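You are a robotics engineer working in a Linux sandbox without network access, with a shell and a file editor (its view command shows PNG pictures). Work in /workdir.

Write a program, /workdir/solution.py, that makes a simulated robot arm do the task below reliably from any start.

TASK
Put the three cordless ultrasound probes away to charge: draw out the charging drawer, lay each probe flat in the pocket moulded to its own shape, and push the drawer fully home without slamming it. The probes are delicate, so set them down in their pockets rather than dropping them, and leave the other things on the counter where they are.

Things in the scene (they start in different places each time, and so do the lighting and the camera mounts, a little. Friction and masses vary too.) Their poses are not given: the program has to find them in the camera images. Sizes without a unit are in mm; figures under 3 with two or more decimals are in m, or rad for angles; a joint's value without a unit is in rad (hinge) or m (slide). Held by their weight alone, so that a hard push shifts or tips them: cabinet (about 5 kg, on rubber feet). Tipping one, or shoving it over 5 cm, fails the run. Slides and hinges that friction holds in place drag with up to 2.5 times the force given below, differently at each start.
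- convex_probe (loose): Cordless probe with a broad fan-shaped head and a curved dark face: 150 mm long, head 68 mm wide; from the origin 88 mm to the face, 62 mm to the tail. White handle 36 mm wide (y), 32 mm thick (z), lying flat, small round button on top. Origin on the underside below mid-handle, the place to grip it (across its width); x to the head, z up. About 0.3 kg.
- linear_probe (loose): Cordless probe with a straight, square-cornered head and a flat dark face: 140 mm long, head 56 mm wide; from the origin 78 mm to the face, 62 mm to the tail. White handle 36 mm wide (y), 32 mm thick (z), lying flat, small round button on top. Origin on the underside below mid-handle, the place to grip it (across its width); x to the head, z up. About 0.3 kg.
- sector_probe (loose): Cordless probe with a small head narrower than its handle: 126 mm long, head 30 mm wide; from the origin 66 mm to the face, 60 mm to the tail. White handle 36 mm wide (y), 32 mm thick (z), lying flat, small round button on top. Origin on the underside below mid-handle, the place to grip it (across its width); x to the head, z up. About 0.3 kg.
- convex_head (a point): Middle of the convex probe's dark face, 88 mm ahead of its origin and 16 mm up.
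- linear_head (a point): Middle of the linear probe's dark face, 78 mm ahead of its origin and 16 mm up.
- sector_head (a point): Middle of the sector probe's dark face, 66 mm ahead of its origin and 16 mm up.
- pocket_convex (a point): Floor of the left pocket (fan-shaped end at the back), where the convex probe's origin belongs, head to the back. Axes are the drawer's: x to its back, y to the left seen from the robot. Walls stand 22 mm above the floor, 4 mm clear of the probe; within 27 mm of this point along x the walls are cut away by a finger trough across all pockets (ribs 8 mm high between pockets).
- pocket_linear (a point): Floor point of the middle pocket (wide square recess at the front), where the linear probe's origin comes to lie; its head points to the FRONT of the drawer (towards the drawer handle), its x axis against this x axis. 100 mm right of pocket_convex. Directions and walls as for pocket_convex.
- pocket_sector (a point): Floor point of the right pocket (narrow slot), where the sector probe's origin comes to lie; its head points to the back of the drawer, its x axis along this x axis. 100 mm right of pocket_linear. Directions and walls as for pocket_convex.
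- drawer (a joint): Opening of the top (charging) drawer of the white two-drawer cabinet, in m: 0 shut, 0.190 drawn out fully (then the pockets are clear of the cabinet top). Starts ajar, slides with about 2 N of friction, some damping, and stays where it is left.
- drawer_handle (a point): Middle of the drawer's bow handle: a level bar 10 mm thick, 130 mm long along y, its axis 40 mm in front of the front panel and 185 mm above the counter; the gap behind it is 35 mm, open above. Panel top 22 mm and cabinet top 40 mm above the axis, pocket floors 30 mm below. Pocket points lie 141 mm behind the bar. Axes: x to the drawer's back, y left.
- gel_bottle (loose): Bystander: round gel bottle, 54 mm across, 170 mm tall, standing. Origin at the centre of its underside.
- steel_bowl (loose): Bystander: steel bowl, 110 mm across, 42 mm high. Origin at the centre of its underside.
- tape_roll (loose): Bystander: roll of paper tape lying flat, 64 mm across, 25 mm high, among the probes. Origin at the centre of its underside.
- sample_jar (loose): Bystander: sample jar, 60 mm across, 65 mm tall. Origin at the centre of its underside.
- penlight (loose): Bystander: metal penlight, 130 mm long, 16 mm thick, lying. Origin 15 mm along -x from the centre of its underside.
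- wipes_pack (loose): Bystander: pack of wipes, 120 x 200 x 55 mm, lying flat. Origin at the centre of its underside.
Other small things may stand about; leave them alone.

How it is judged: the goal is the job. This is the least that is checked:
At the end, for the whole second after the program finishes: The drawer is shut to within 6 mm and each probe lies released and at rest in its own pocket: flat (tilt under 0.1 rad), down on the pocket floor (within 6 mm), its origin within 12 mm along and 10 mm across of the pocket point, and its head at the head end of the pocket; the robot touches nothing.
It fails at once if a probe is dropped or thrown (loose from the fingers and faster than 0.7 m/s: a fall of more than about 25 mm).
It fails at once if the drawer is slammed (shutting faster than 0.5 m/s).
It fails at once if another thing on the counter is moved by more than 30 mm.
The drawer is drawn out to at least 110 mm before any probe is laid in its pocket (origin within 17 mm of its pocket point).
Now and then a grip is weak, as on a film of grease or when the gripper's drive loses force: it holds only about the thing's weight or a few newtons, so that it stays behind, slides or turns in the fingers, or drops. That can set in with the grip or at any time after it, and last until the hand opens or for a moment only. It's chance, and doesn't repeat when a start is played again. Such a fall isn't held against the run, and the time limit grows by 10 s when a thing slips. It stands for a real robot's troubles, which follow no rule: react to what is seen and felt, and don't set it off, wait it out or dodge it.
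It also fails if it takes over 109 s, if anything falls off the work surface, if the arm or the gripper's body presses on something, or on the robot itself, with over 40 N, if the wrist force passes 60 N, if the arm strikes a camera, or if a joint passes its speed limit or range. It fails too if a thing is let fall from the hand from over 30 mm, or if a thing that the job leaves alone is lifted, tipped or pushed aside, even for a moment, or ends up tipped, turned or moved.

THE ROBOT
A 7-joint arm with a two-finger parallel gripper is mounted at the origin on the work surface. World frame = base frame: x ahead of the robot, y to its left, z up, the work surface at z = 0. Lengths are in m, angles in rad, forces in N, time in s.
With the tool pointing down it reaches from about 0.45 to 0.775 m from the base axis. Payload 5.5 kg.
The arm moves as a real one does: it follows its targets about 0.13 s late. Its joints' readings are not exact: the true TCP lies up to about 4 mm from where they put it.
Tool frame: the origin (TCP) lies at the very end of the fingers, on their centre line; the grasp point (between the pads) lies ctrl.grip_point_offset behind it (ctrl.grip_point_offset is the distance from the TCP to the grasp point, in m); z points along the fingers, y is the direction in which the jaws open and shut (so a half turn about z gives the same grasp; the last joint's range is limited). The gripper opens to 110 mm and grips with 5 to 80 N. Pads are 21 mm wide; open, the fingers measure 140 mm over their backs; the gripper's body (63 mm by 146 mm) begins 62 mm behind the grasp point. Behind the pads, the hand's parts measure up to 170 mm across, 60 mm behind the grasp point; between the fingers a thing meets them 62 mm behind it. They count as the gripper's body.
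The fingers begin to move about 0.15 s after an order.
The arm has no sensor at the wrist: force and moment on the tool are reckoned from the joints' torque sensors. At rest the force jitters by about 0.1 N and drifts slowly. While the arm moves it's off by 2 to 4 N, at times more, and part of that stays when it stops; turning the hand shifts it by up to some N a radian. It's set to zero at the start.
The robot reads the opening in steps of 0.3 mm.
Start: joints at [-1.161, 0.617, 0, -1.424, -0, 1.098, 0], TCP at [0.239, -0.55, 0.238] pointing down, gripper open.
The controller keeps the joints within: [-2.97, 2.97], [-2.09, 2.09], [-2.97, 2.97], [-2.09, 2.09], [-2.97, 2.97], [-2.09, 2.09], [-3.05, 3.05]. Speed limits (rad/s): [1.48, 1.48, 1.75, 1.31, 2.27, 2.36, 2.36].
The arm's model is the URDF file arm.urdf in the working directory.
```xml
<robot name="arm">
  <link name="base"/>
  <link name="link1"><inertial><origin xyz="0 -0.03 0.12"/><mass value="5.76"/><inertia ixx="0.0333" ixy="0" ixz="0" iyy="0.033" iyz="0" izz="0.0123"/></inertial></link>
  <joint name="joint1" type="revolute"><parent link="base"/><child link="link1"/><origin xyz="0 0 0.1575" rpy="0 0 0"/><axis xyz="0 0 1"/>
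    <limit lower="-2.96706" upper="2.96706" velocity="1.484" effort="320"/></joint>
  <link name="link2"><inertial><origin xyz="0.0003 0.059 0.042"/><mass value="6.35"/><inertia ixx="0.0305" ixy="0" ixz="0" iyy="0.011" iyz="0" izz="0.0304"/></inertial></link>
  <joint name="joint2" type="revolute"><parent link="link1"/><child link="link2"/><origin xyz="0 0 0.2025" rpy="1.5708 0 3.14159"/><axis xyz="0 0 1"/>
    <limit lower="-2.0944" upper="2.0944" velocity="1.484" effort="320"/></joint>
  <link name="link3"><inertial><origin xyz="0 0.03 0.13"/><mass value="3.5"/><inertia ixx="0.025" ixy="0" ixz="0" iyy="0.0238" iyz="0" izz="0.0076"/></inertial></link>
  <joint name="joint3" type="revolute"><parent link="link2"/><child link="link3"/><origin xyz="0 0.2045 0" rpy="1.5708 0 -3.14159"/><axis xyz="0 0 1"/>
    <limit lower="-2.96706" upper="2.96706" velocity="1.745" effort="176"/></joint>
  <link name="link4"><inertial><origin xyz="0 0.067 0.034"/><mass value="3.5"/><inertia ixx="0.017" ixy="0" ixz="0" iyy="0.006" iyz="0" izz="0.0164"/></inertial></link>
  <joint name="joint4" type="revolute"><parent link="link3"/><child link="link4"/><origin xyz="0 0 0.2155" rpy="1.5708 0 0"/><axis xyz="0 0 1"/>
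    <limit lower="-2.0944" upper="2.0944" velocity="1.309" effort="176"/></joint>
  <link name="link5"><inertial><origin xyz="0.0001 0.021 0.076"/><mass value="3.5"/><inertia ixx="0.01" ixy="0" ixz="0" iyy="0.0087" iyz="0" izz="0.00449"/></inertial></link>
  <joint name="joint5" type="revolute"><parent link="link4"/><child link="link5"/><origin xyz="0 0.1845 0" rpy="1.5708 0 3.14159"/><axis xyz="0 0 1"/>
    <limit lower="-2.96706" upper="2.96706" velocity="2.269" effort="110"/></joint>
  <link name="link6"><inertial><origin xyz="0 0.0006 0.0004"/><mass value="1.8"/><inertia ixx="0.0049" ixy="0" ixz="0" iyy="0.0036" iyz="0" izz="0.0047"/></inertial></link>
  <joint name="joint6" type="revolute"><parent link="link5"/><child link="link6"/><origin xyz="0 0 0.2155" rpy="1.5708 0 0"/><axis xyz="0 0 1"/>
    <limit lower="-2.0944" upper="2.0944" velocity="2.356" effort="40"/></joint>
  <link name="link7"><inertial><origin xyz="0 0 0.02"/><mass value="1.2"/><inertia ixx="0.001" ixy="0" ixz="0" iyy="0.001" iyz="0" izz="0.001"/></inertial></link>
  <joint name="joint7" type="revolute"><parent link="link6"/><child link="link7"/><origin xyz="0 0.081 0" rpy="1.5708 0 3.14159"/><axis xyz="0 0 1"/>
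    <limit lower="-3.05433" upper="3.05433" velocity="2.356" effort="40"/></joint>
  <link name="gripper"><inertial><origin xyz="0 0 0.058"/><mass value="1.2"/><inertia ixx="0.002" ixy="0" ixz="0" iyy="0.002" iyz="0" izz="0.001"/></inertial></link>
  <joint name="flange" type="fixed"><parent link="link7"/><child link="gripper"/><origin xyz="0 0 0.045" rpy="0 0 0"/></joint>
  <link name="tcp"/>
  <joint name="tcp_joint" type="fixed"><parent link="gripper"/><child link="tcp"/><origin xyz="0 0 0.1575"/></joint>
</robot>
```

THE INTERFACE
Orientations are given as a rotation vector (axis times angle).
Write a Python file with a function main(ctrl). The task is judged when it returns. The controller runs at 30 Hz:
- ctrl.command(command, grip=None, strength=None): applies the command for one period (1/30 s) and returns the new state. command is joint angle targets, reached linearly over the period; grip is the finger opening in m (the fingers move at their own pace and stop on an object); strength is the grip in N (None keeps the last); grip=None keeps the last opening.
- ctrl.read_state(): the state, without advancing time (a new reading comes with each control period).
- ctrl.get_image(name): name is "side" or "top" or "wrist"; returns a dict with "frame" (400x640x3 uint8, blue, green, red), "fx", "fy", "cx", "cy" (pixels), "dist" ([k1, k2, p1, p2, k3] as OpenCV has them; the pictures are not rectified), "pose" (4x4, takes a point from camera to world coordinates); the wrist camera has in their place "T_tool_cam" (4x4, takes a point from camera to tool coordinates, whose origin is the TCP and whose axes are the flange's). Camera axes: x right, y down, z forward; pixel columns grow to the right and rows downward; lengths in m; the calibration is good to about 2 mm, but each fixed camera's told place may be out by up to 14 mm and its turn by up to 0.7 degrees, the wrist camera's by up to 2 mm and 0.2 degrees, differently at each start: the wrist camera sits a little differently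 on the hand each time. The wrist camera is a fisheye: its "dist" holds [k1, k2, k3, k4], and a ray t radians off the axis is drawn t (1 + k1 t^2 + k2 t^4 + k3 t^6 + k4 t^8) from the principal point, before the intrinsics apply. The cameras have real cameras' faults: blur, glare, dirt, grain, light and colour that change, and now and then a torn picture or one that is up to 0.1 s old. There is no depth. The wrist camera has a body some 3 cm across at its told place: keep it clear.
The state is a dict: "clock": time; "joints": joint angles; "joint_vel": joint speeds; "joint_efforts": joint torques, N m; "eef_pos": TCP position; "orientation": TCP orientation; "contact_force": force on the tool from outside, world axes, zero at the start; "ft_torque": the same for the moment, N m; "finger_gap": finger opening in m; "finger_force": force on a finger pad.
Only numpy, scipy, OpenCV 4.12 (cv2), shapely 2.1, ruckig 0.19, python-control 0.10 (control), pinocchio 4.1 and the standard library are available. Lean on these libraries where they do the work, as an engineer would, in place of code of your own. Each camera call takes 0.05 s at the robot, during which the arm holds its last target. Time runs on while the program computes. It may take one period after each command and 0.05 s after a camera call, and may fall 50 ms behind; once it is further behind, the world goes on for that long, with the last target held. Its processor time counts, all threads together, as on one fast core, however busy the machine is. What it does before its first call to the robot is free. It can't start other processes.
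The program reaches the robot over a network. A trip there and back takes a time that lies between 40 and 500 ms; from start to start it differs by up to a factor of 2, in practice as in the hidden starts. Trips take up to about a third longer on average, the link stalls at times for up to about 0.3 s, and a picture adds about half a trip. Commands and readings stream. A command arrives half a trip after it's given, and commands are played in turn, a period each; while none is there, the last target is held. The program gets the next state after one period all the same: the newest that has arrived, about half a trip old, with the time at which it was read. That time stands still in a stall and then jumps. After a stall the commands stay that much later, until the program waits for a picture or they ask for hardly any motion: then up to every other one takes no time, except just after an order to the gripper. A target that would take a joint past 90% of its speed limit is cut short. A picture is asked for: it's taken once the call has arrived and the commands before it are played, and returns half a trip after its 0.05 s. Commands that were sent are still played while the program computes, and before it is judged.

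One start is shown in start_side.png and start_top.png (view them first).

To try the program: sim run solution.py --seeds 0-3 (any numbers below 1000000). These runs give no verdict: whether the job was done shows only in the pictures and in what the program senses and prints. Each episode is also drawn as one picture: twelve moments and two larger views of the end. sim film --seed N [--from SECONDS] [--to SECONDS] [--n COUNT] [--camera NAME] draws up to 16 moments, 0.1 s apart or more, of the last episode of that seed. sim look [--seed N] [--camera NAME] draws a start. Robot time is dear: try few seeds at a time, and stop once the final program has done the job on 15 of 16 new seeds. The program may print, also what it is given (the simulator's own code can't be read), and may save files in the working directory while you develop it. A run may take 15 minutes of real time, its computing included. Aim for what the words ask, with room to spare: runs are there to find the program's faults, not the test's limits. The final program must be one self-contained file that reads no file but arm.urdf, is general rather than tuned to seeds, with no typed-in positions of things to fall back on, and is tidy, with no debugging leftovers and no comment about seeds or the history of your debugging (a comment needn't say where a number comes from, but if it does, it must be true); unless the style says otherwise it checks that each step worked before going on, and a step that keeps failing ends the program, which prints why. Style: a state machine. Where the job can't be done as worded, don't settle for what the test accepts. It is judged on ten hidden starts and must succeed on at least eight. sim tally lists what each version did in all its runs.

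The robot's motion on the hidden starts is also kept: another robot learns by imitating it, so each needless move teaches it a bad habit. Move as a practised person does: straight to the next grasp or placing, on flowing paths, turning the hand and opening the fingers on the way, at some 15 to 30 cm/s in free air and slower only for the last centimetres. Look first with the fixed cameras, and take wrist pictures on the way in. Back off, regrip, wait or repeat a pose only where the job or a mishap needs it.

View /workdir/start_side.png

View /workdir/start_top.png

```bash
cd /workdir; ls -la; sim --help; sim run --help; sim look --help; sim film --help; nproc; python3 -V
```

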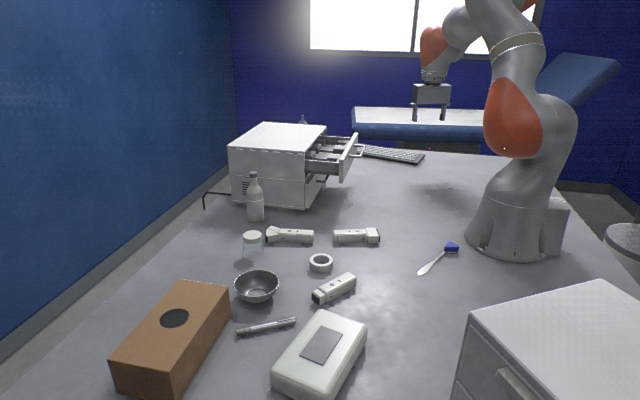

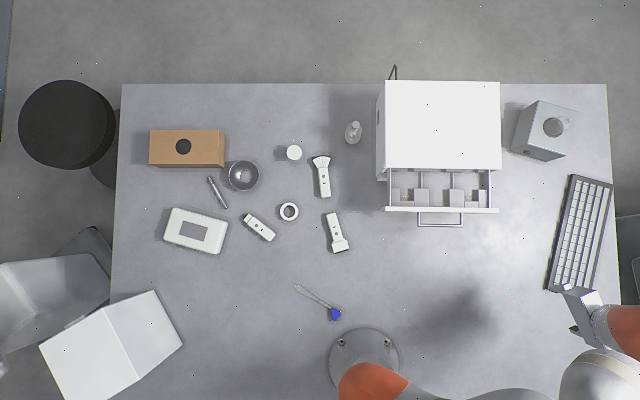

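```text
total 672
drwxr-xr-x  3 agent agent   4096 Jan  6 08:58 .
drwxr-xr-x 23 root  root    4096 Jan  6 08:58 ..
-rw-r--r--  1 agent agent   3287 Jan  1  1970 arm.urdf
drwxr-xr-x  2 agent agent   4096 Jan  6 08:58 pics
-rw-r--r--  1 agent agent 329730 Jan  1  1970 start_side.png
-rw-r--r--  1 agent agent 336050 Jan  1  1970 start_top.png
usage: sim [-h] {run,look,film,tally} ...

positional arguments:
  {run,look,film,tally}

options:
  -h, --help            show this help message and exit
usage: sim run [-h] [--seeds SEEDS] [--film] program

positional arguments:
  program

options:
  -h, --help     show this help message and exit
  --seeds SEEDS
  --film
usage: sim look [-h] [--seed SEED] [--camera CAMERA]

options:
  -h, --help       show this help message and exit
  --seed SEED
  --camera CAMERA
usage: sim film [-h] [--seed SEED] [--from START] [--to STOP] [--n N]
                [--camera CAMERA]

options:
  -h, --help       show this help message and exit
  --seed SEED
  --from START
  --to STOP
  --n N
  --camera CAMERA
4
Python 3.13.15
```

```bash
cd /workdir; cat arm.urdf | head -5; for s in 1 2 3; do sim look --seed $s --camera top; done; sim look --seed 1 --camera wrist; sim look --seed 1; ls pics; sim tally
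```

```text
<robot name="arm">
  <link name="base"/>
  <link name="link1"><inertial><origin xyz="0 -0.03 0.12"/><mass value="5.76"/><inertia ixx="0.0333" ixy="0" ixz="0" iyy="0.033" iyz="0" izz="0.0123"/></inertial></link>
  <joint name="joint1" type="revolute"><parent link="base"/><child link="link1"/><origin xyz="0 0 0.1575" rpy="0 0 0"/><axis xyz="0 0 1"/>
    <limit lower="-2.96706" upper="2.96706" velocity="1.484" effort="320"/></joint>
picture: /workdir/pics/look_1.png
picture: /workdir/pics/look_2.png
picture: /workdir/pics/look_3.png
picture: /workdir/pics/look_4.png
picture: /workdir/pics/look_5.png
look_1.png
look_2.png
look_3.png
look_4.png
look_5.png
no runs yet
```

View /workdir/pics/look_1.png

View /workdir/pics/look_2.png

View /workdir/pics/look_3.png

View /workdir/pics/look_4.png

View /workdir/pics/look_5.png

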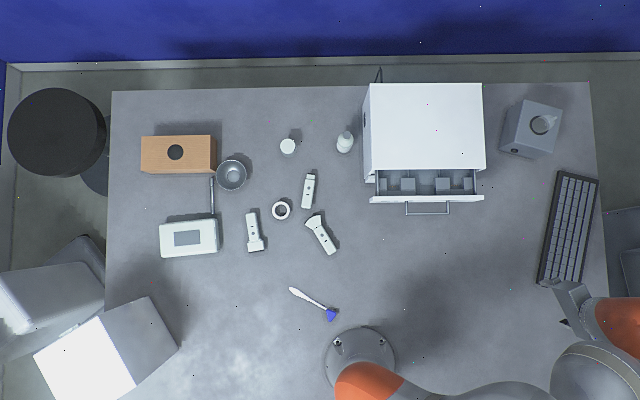

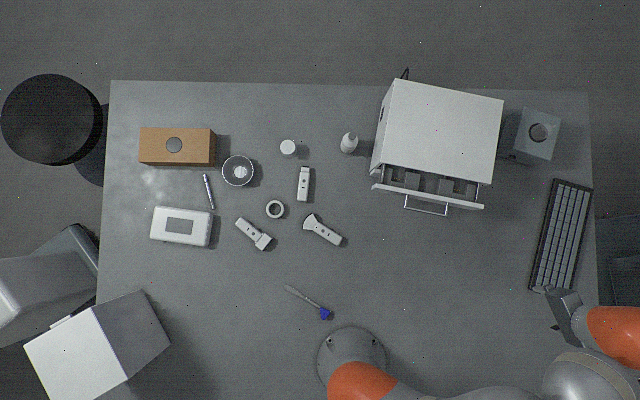

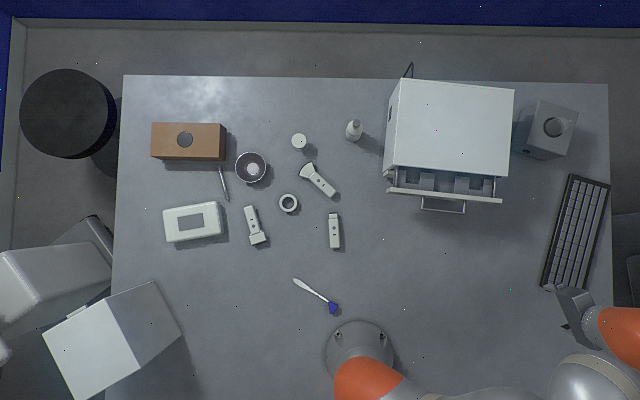

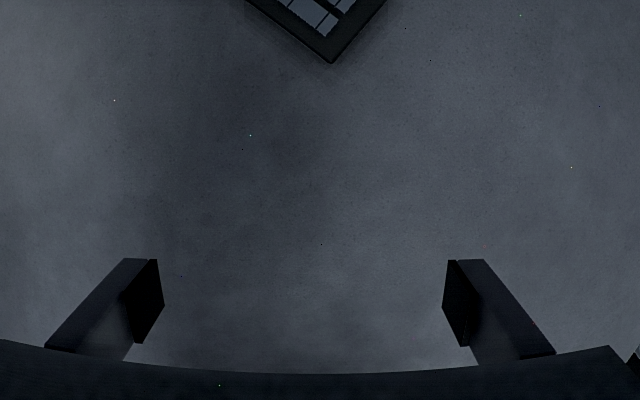

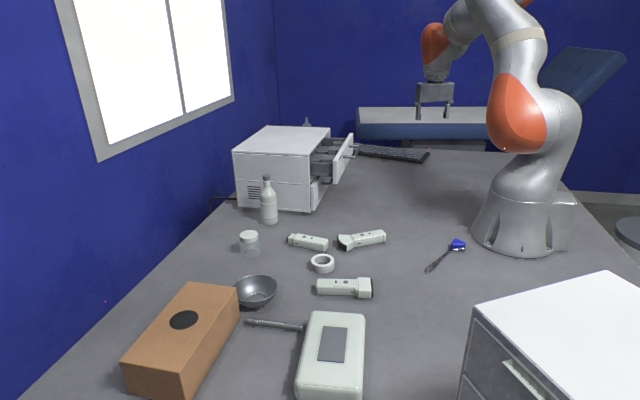

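```bash
cd /workdir; mkdir -p dev data; cat > dev/cap.py <<'E'
import pickle, time, os, numpy as np
def main(ctrl):
    np.set_printoptions(precision=4, suppress=True, linewidth=150)
    s=ctrl.read_state(); print(s, ctrl.grip_point_offset, [a for a in dir(ctrl) if a[0]!='_'])
    out={}
    for n in ['top','side','wrist']:
        im=ctrl.get_image(n); out[n]=im
        print(n,{k:v for k,v in im.items() if k!='frame'}, ctrl.read_state()['clock'])
    out['state']=s
    k=len(os.listdir('data'))
    pickle.dump(out,open('data/start_%d.pkl'%(time.time()*1000%1e9),'wb'))
E
sim run dev/cap.py --seeds 0; ls data
```

```text
seed 0: ran (2.39 s)
  peaks (forces smoothed over 0.04 s; joint_speed as a share of its limit): {'wrist_N': 0.03, 'joint_speed': 0.0}
  printed:
    {'clock': 0.0, 'joints': array([-1.161 ,  0.6173,  0.    , -1.4244,  0.    ,  1.0983,  0.    ]), 'joint_vel': array([-0.001 , -0.0004, -0.001 ,  0.0002,  0.0005,  0.002 ,  0.0001]), 'joint_efforts': array([ -0.0376, -60.2857,  -0.4034,  24.6522,  -0.6362,   0.0142,   0.0374]), 'eef_pos': array([ 0.2391, -0.5503,  0.2375]), 'orientation': array([ 1.7223,  2.6258, -0.0014]), 'contact_force': array([0., 0., 0.]), 'ft_torque': array([-0.0017, -0.0011, -0.0025]), 'finger_force': 0.0, 'finger_gap': 0.110514} 0.0125 ['Unreachable', 'command', 'get_image', 'grip_point_offset', 'read_state']
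    top {'fx': 366.35, 'fy': 366.46, 'cx': 321.98, 'cy': 193.03, 'dist': array([-0.0326,  0.0369, -0.0002, -0.0002, -0.0128]), 'pose': array([[-0.013 , -0.9965,  0.082 ,  0.4912],
           [-0.9999,  0.0129, -0.0024,  0.116 ],
           [ 0.0013, -0.0821, -0.9966,  1.299 ],
           [ 0.    ,  0.    ,  0.    ,  1.    ]])} 0.25
    side {'fx': 393.54, 'fy': 393.06, 'cx': 316.42, 'cy': 202.01, 'dist': array([-0.0525,  0.0642,  0.0005,  0.0004, -0.0226]), 'pose': array([[-0.9697, -0.1205,  0.2126,  0.3415],
           [-0.2433,  0.3966, -0.8852,  1.1318],
           [ 0.0223, -0.9101, -0.4138,  0.5912],
           [ 0.    ,  0.    ,  0.    ,  1.    ]])} 0.6333
    wrist {'fx': 419.3, 'fy': 419.0, 'cx': 319.5, 'cy': 199.5, 'dist': array([-0.012,  0.   ,  0.   ,  0.   ]), 'T_tool_cam': array([[-0.0002,  0.9555,  0.295 , -0.075 ],
           [-1.    , -0.0006,  0.0011, -0.0043],
           [ 0.0012, -0.295 ,  0.9555, -0.1361],
           [ 0.    ,  0.    ,  0.    ,  1.    ]])} 0.9667
1 run
start_226269943.pkl
```

```bash
cd /workdir; rm data/*; cat > dev/cap.py <<'E'
import pickle, time, os, numpy as np
def main(ctrl):
    out={}
    for n in ['top','side']:
        out[n]=ctrl.get_image(n)
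    f='data/start_%08x.pkl'%(int(out['top']['frame'].astype(np.int64).sum()))
    print(f, ctrl.read_state()['clock'], out['top']['pose'][:3,3])
    pickle.dump(out,open(f,'wb'))
E
time sim run dev/cap.py --seeds 0-11 > /tmp/o.txt; grep -A1 printed /tmp/o.txt | grep data; grep ran /tmp/o.txt | head -3; ls pics
python3 - <<'E'
import re,os
t=open('/tmp/o.txt').read()
for m in re.finditer(r'seed (\d+):.*?(data/start_\w+\.pkl)',t,re.S): os.rename(m[2],'data/s%s.pkl'%m[1])
import pickle,cv2,numpy as np
ims=[pickle.load(open('data/s%d.pkl'%i,'rb'))['top']['frame'][50:330,130:570] for i in range(12)]
cv2.imwrite('/tmp/a.png',np.vstack([np.hstack(ims[i*3:i*3+3]) for i in range(4)]))
E
```

View /tmp/a.png

```text
    data/start_049d520d.pkl 0.6333 [0.49119199 0.11599528 1.29898725]
    data/start_0589ca56.pkl 0.3667 [0.46379176 0.1295877  1.31369469]
    data/start_047c6e05.pkl 0.6 [0.48223429 0.14271716 1.32794209]
    data/start_0478f19e.pkl 0.5 [0.49433313 0.12641695 1.32716475]
    data/start_04a2d7cc.pkl 0.6333 [0.4664884  0.1153233  1.31358703]
    data/start_05cfecb9.pkl 0.775 [0.47789893 0.13881982 1.30361041]
    data/start_0467b6e2.pkl 0.65 [0.50152805 0.11481902 1.31174183]
    data/start_04c017ce.pkl 0.45 [0.45857679 0.11593264 1.29978226]
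    data/start_0404baad.pkl 0.4833 [0.49972171 0.13162373 1.316277  ]
    data/start_06c159f3.pkl 0.5583 [0.48337628 0.13074611 1.32233018]
    data/start_04d94199.pkl 0.4083 [0.50535886 0.1124876  1.32560883]
    data/start_07ee50a7.pkl 0.5 [0.47054453 0.11867193 1.3275248 ]
seed 0: ran (2.03 s)
seed 1: ran (1.75 s)
seed 2: ran (1.98 s)
look_1.png
look_2.png
look_3.png
look_4.png
look_5.png

real	0m9.515s
user	0m0.028s
sys	0m0.004s
```

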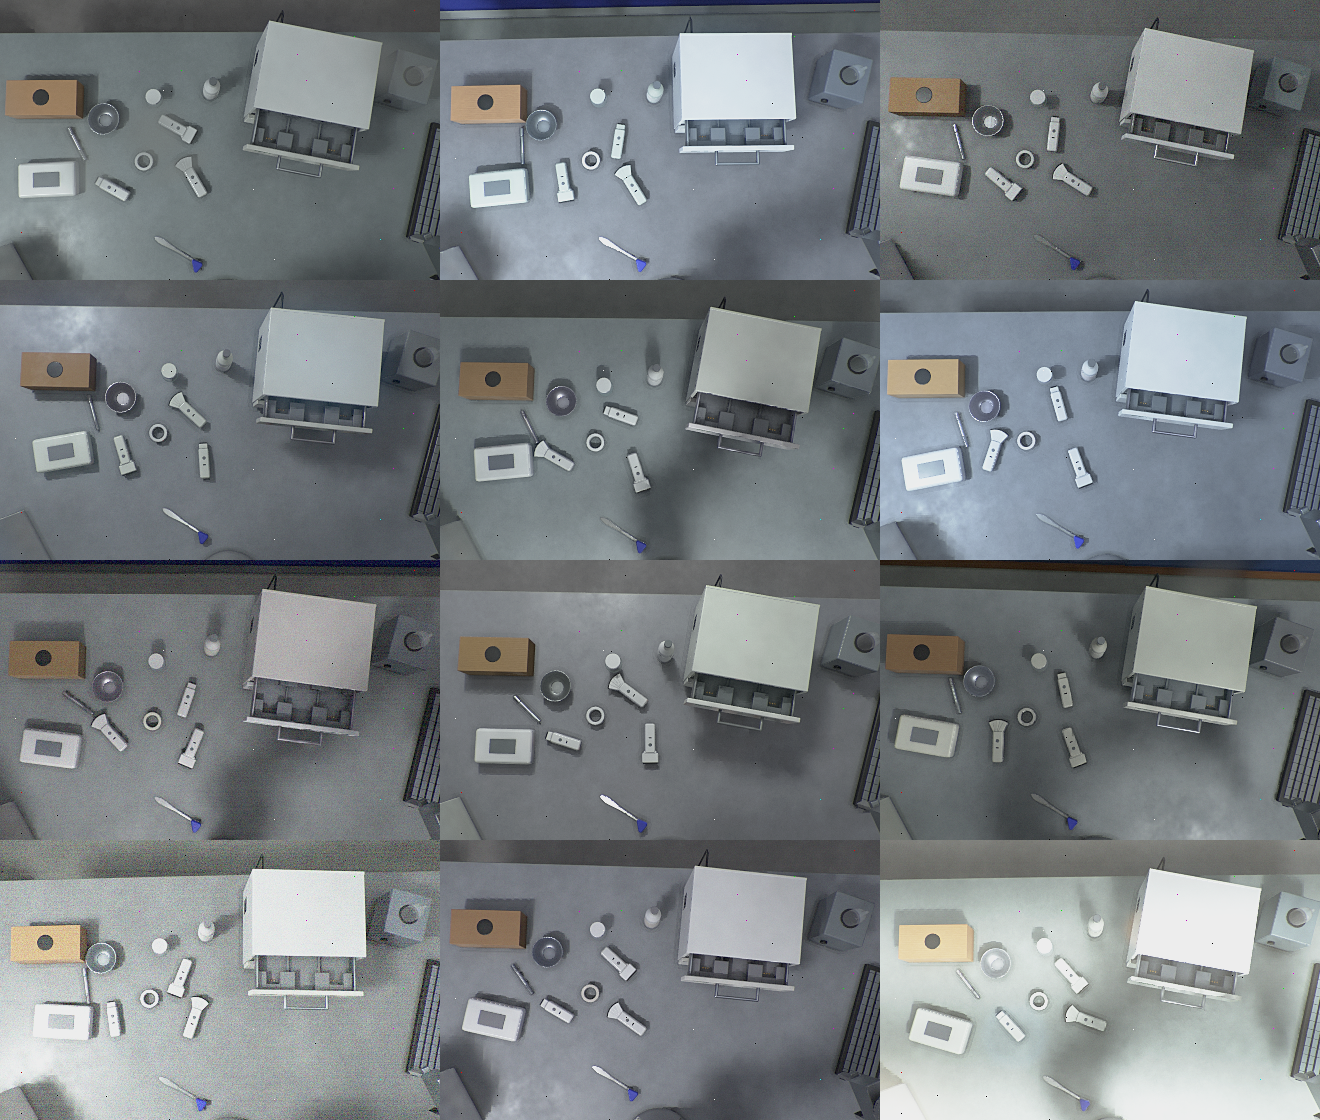

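```bash
cd /workdir; cat > dev/u.py <<'E'
import pickle,cv2,numpy as np
np.set_printoptions(precision=4, suppress=True, linewidth=160)
def load(f): return pickle.load(open(f,'rb'))
def proj(im,P,T=None):
    T=im['pose'] if T is None else T
    c=(P-T[:3,3])@T[:3,:3]
    x,y=c[...,0]/c[...,2],c[...,1]/c[...,2]
    d=im['dist']
    if len(d)==4:
        r=np.hypot(x,y)+1e-12;t=np.arctan(r);s=t*(1+d[0]*t*t)/r;u,v=x*s,y*s
    else:
        r2=x*x+y*y;s=1+d[0]*r2+d[1]*r2**2+d[4]*r2**3
        u=x*s+2*d[2]*x*y+d[3]*(r2+2*x*x);v=y*s+d[2]*(r2+2*y*y)+2*d[3]*x*y
    return np.stack([u*im['fx']+im['cx'],v*im['fy']+im['cy']],-1)
def ortho(im,z,x0,x1,y0,y1,res,T=None,F=None):
    X,Y=np.meshgrid(np.arange(x1,x0,-res),np.arange(y1,y0,-res),indexing='ij')
    P=np.stack([X,Y,X*0+z],-1)
    if F is not None: P=P@F[:3,:3].T+F[:3,3]
    uv=proj(im,P,T).astype(np.float32)
    return cv2.remap(im['frame'],uv[...,0],uv[...,1],cv2.INTER_CUBIC)
def grid(o,x1,y1,res,step=0.05):
    o=o.copy()
    for k in range(-100,100):
        r=int(round((x1-k*step)/res));c=int(round((y1-k*step)/res))
        if 0<=r<o.shape[0]: cv2.line(o,(0,r),(10,r),(0,0,255));cv2.putText(o,'%d'%round(k*step*1000),(12,r+4),0,.4,(0,0,255))
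        if 0<=c<o.shape[1]: cv2.line(o,(c,0),(c,10),(0,0,255));cv2.putText(o,'%d'%round(k*step*1000),(c-12,22),0,.4,(0,0,255))
    return o
E
cd dev; python3 - <<'E'
from u import *
a=[]
for s in (1,11):
    im=load('../data/s%d.pkl'%s)['top']
    a.append(np.hstack([grid(ortho(im,.028,.35,.95,0,.65,.001),.95,.65,.001)[:600],grid(ortho(im,.225,.35,.95,-.45,.05,.001),.95,.05,.001)[:600]]))
cv2.imwrite('/tmp/a.png',np.vstack(a))
E
```

View /tmp/a.png

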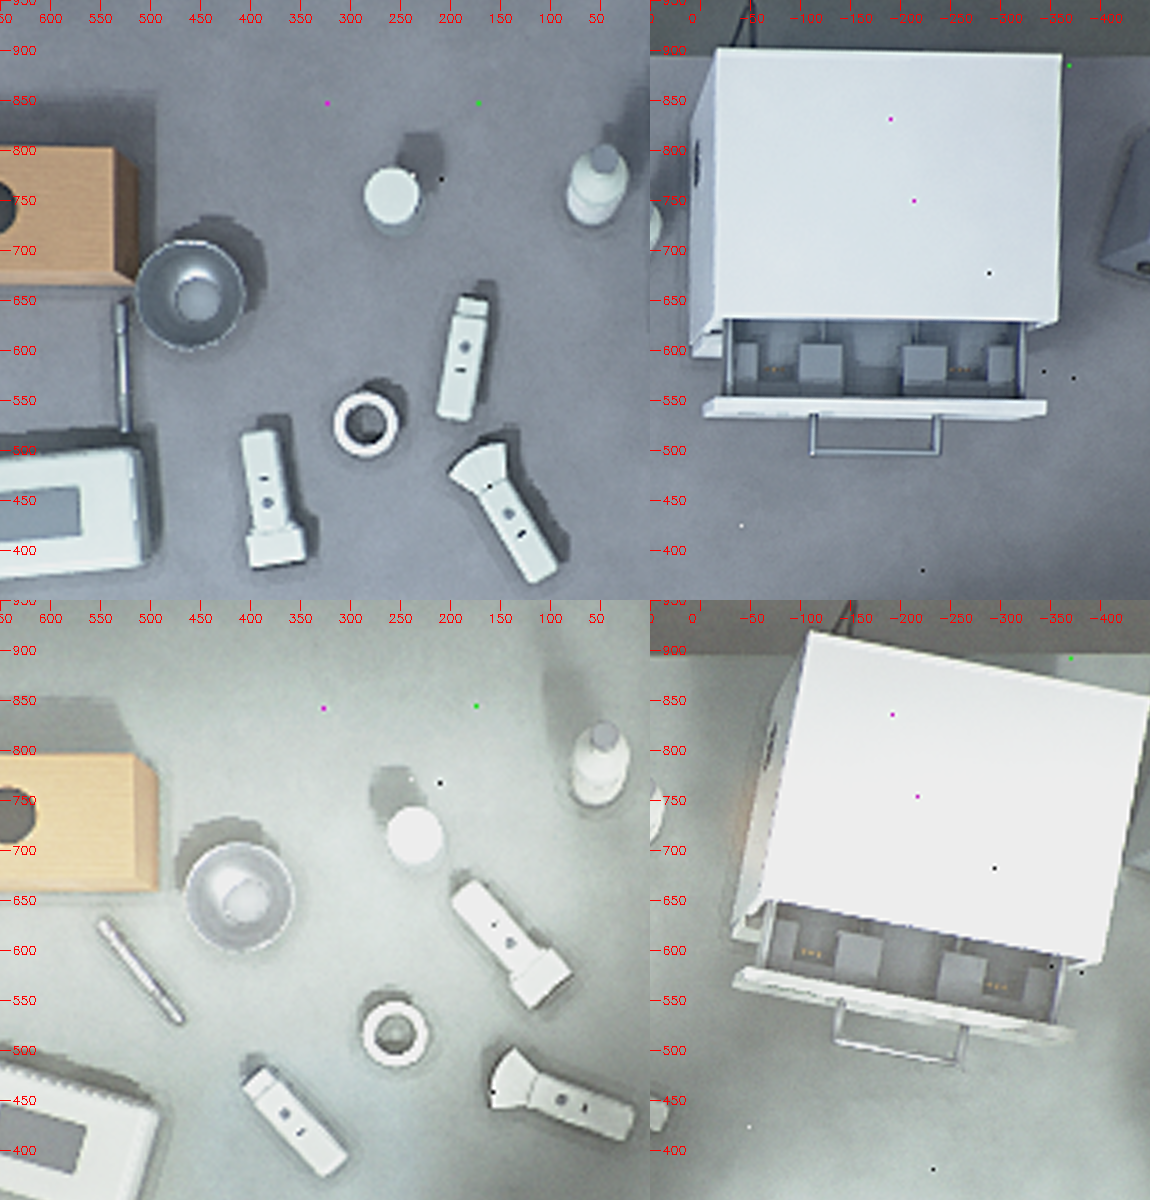

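```bash
cd /workdir; cat > dev/motion0.py <<'E'
import numpy as np, pinocchio as pin, pickle, cv2
from scipy.spatial.transform import Rotation
from scipy.ndimage import gaussian_filter1d
DT=1/30
model=pin.buildModelFromUrdf('arm.urdf'); data=model.createData(); TCP=model.getFrameId('tcp')
DOWN=np.diag([-1.,1,-1])
def fk(q):
    pin.framesForwardKinematics(model,data,np.asarray(q,float)); return data.oMf[TCP].homogeneous.copy()
def mat(p):
    T=np.eye(4);T[:3,3]=p[:3];T[:3,:3]=pin.rpy.rpyToMatrix(p[5],p[4],p[3])@DOWN;return T
FREE=[0,1,3,4,5,6]
def ik(T,q):
    q=q.copy()
    for _ in range(20):
        C=fk(q);e=np.r_[T[:3,3]-C[:3,3],pin.log3(T[:3,:3]@C[:3,:3].T)]
        if abs(e).max()<1e-6:break
        J=pin.computeFrameJacobian(model,data,q,TCP,pin.LOCAL_WORLD_ALIGNED)[:,FREE]
        q[FREE]+=np.linalg.solve(J,e)
    return q
class R:
    def __init__(s,c):
        s.c=c;s.st=c.read_state();s.q=s.st['joints'].copy();T=fk(s.q);r=pin.rpy.matrixToRpy(T[:3,:3]@DOWN);s.p=np.r_[T[:3,3],r[::-1]];s.log=[];s.pics=[]
    def step(s,**k):
        s.st=s.c.command(s.q,**k);s.log.append((s.p.copy(),s.st))
    def go(s,p,v=.25,**k):
        p=np.r_[p,np.zeros(6-len(p))];p0=s.p
        n=int(max(np.linalg.norm(p[:3]-p0[:3])/v,abs(p[3:]-p0[3:]).max()/1.0,.3)*1.6/DT)
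        for i in range(1,n+1):
            t=i/n;s.p=p0+(p-p0)*(10*t**3-15*t**4+6*t**5);s.q=ik(mat(s.p),s.q);s.step(**k)
    def wait(s,t,**k):
        for i in range(int(t/DT)):s.step(**k)
    def pic(s,n='wrist',w=.3):
        s.wait(w);im=s.c.get_image(n);im['st']=s.c.read_state();im['cmd']=s.p.copy();im['name']=n
        if n=='wrist':im['tool']=fk(im['st']['joints']);im['pose']=im['tool']@im['T_tool_cam']
        s.pics.append(im)
    def save(s,f):pickle.dump((s.pics,s.log),open(f,'wb'))
E
cat dev/motion0.py - > dev/ex1.py <<'E'
def main(c):
    r=R(c);D=np.radians
    r.go([.49,-.175,.33,0]);r.pic()
    r.go([.497,-.175,.25,0]);r.pic()
    r.go([.45,-.175,.25,0]);r.pic()
    r.go([.45,.1,.25,0])
    for x,y,a,sg in[(.59,.187,-7,1),(.43,.135,32,1),(.462,.385,7,-1)]:
        d=np.array([np.cos(D(a)),np.sin(D(a))]);o=np.array([x,y])
        r.go([*o,.11,D(a)]);r.pic()
        r.go([*(o-.04*d*(x>.45)),.06,D(a)]);r.pic()
        r.go([*(o+.02*d),.07,D(a)+D(70)]);r.pic()
    r.save('data/ex1.pkl')
E
sim run dev/ex1.py --seeds 1; cd dev; python3 - <<'E'
from u import *
p,l=load('../data/ex1.pkl')
ims=[i['frame'] for i in p]
cv2.imwrite('/tmp/a.png',np.vstack([np.hstack(ims[i*3:i*3+3]) for i in range(4)]))
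for i in p: print(i['cmd'],i['tool'][:3,3],i['st']['clock'],i['st']['contact_force'])
print(p[0]['T_tool_cam'],p[0]['fx'],p[0]['dist'])
E
```

View /tmp/a.png

```text
seed 1: ran (25.88 s)
  peaks (forces smoothed over 0.04 s; joint_speed as a share of its limit): {'wrist_N': 3.13, 'joint_speed': 0.71}
seed 1 drawn, picture: /workdir/pics/film_14_1.png
1 run
[ 0.49  -0.175  0.33   0.     0.     0.   ] [ 0.49  -0.175  0.33 ] 3.4167 [ 1.095   6.0754 -0.2305]
[ 0.497 -0.175  0.25   0.     0.     0.   ] [ 0.497 -0.175  0.25 ] 4.4833 [ 1.6305  6.1814 -0.7117]
[ 0.45  -0.175  0.25   0.     0.     0.   ] [ 0.45  -0.175  0.25 ] 5.4917 [2.9557 6.7051 1.1987]
[ 0.59    0.187   0.11   -0.1222  0.      0.    ] [0.59  0.187 0.11 ] 9.1167 [1.3682 5.2082 0.635 ]
[ 0.5503  0.1919  0.06   -0.1222  0.      0.    ] [0.5503 0.1919 0.06  ] 10.1333 [1.1285 4.831  0.4916]
[0.6099 0.1846 0.07   1.0996 0.     0.    ] [0.6098 0.1846 0.07  ] 12.6083 [-1.6797  8.5729  0.4998]
[0.43   0.135  0.11   0.5585 0.     0.    ] [0.43  0.135 0.11 ] 14.3667 [ 1.1855  8.7307 -0.3228]
[0.43   0.135  0.06   0.5585 0.     0.    ] [0.43  0.135 0.06 ] 15.3583 [0.5577 6.9345 0.3556]
[0.447  0.1456 0.07   1.7802 0.     0.    ] [0.447  0.1456 0.07  ] 17.8667 [-4.7725  9.19   -0.2253]
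[0.462  0.385  0.11   0.1222 0.     0.    ] [0.462 0.385 0.11 ] 21.0333 [2.2786 4.3631 0.3094]
[0.4223 0.3801 0.06   0.1222 0.     0.    ] [0.4223 0.3801 0.06  ] 22.05 [2.286  6.367  0.4818]
[0.4819 0.3874 0.07   1.3439 0.     0.    ] [0.4819 0.3874 0.07  ] 24.5167 [-3.2406  9.4461 -0.5503]
[[-0.0002  0.9555  0.295  -0.075 ]
 [-1.     -0.0006  0.0011 -0.0043]
 [ 0.0012 -0.295   0.9555 -0.1361]
 [ 0.      0.      0.      1.    ]] 419.3 [-0.012  0.     0.     0.   ]
```

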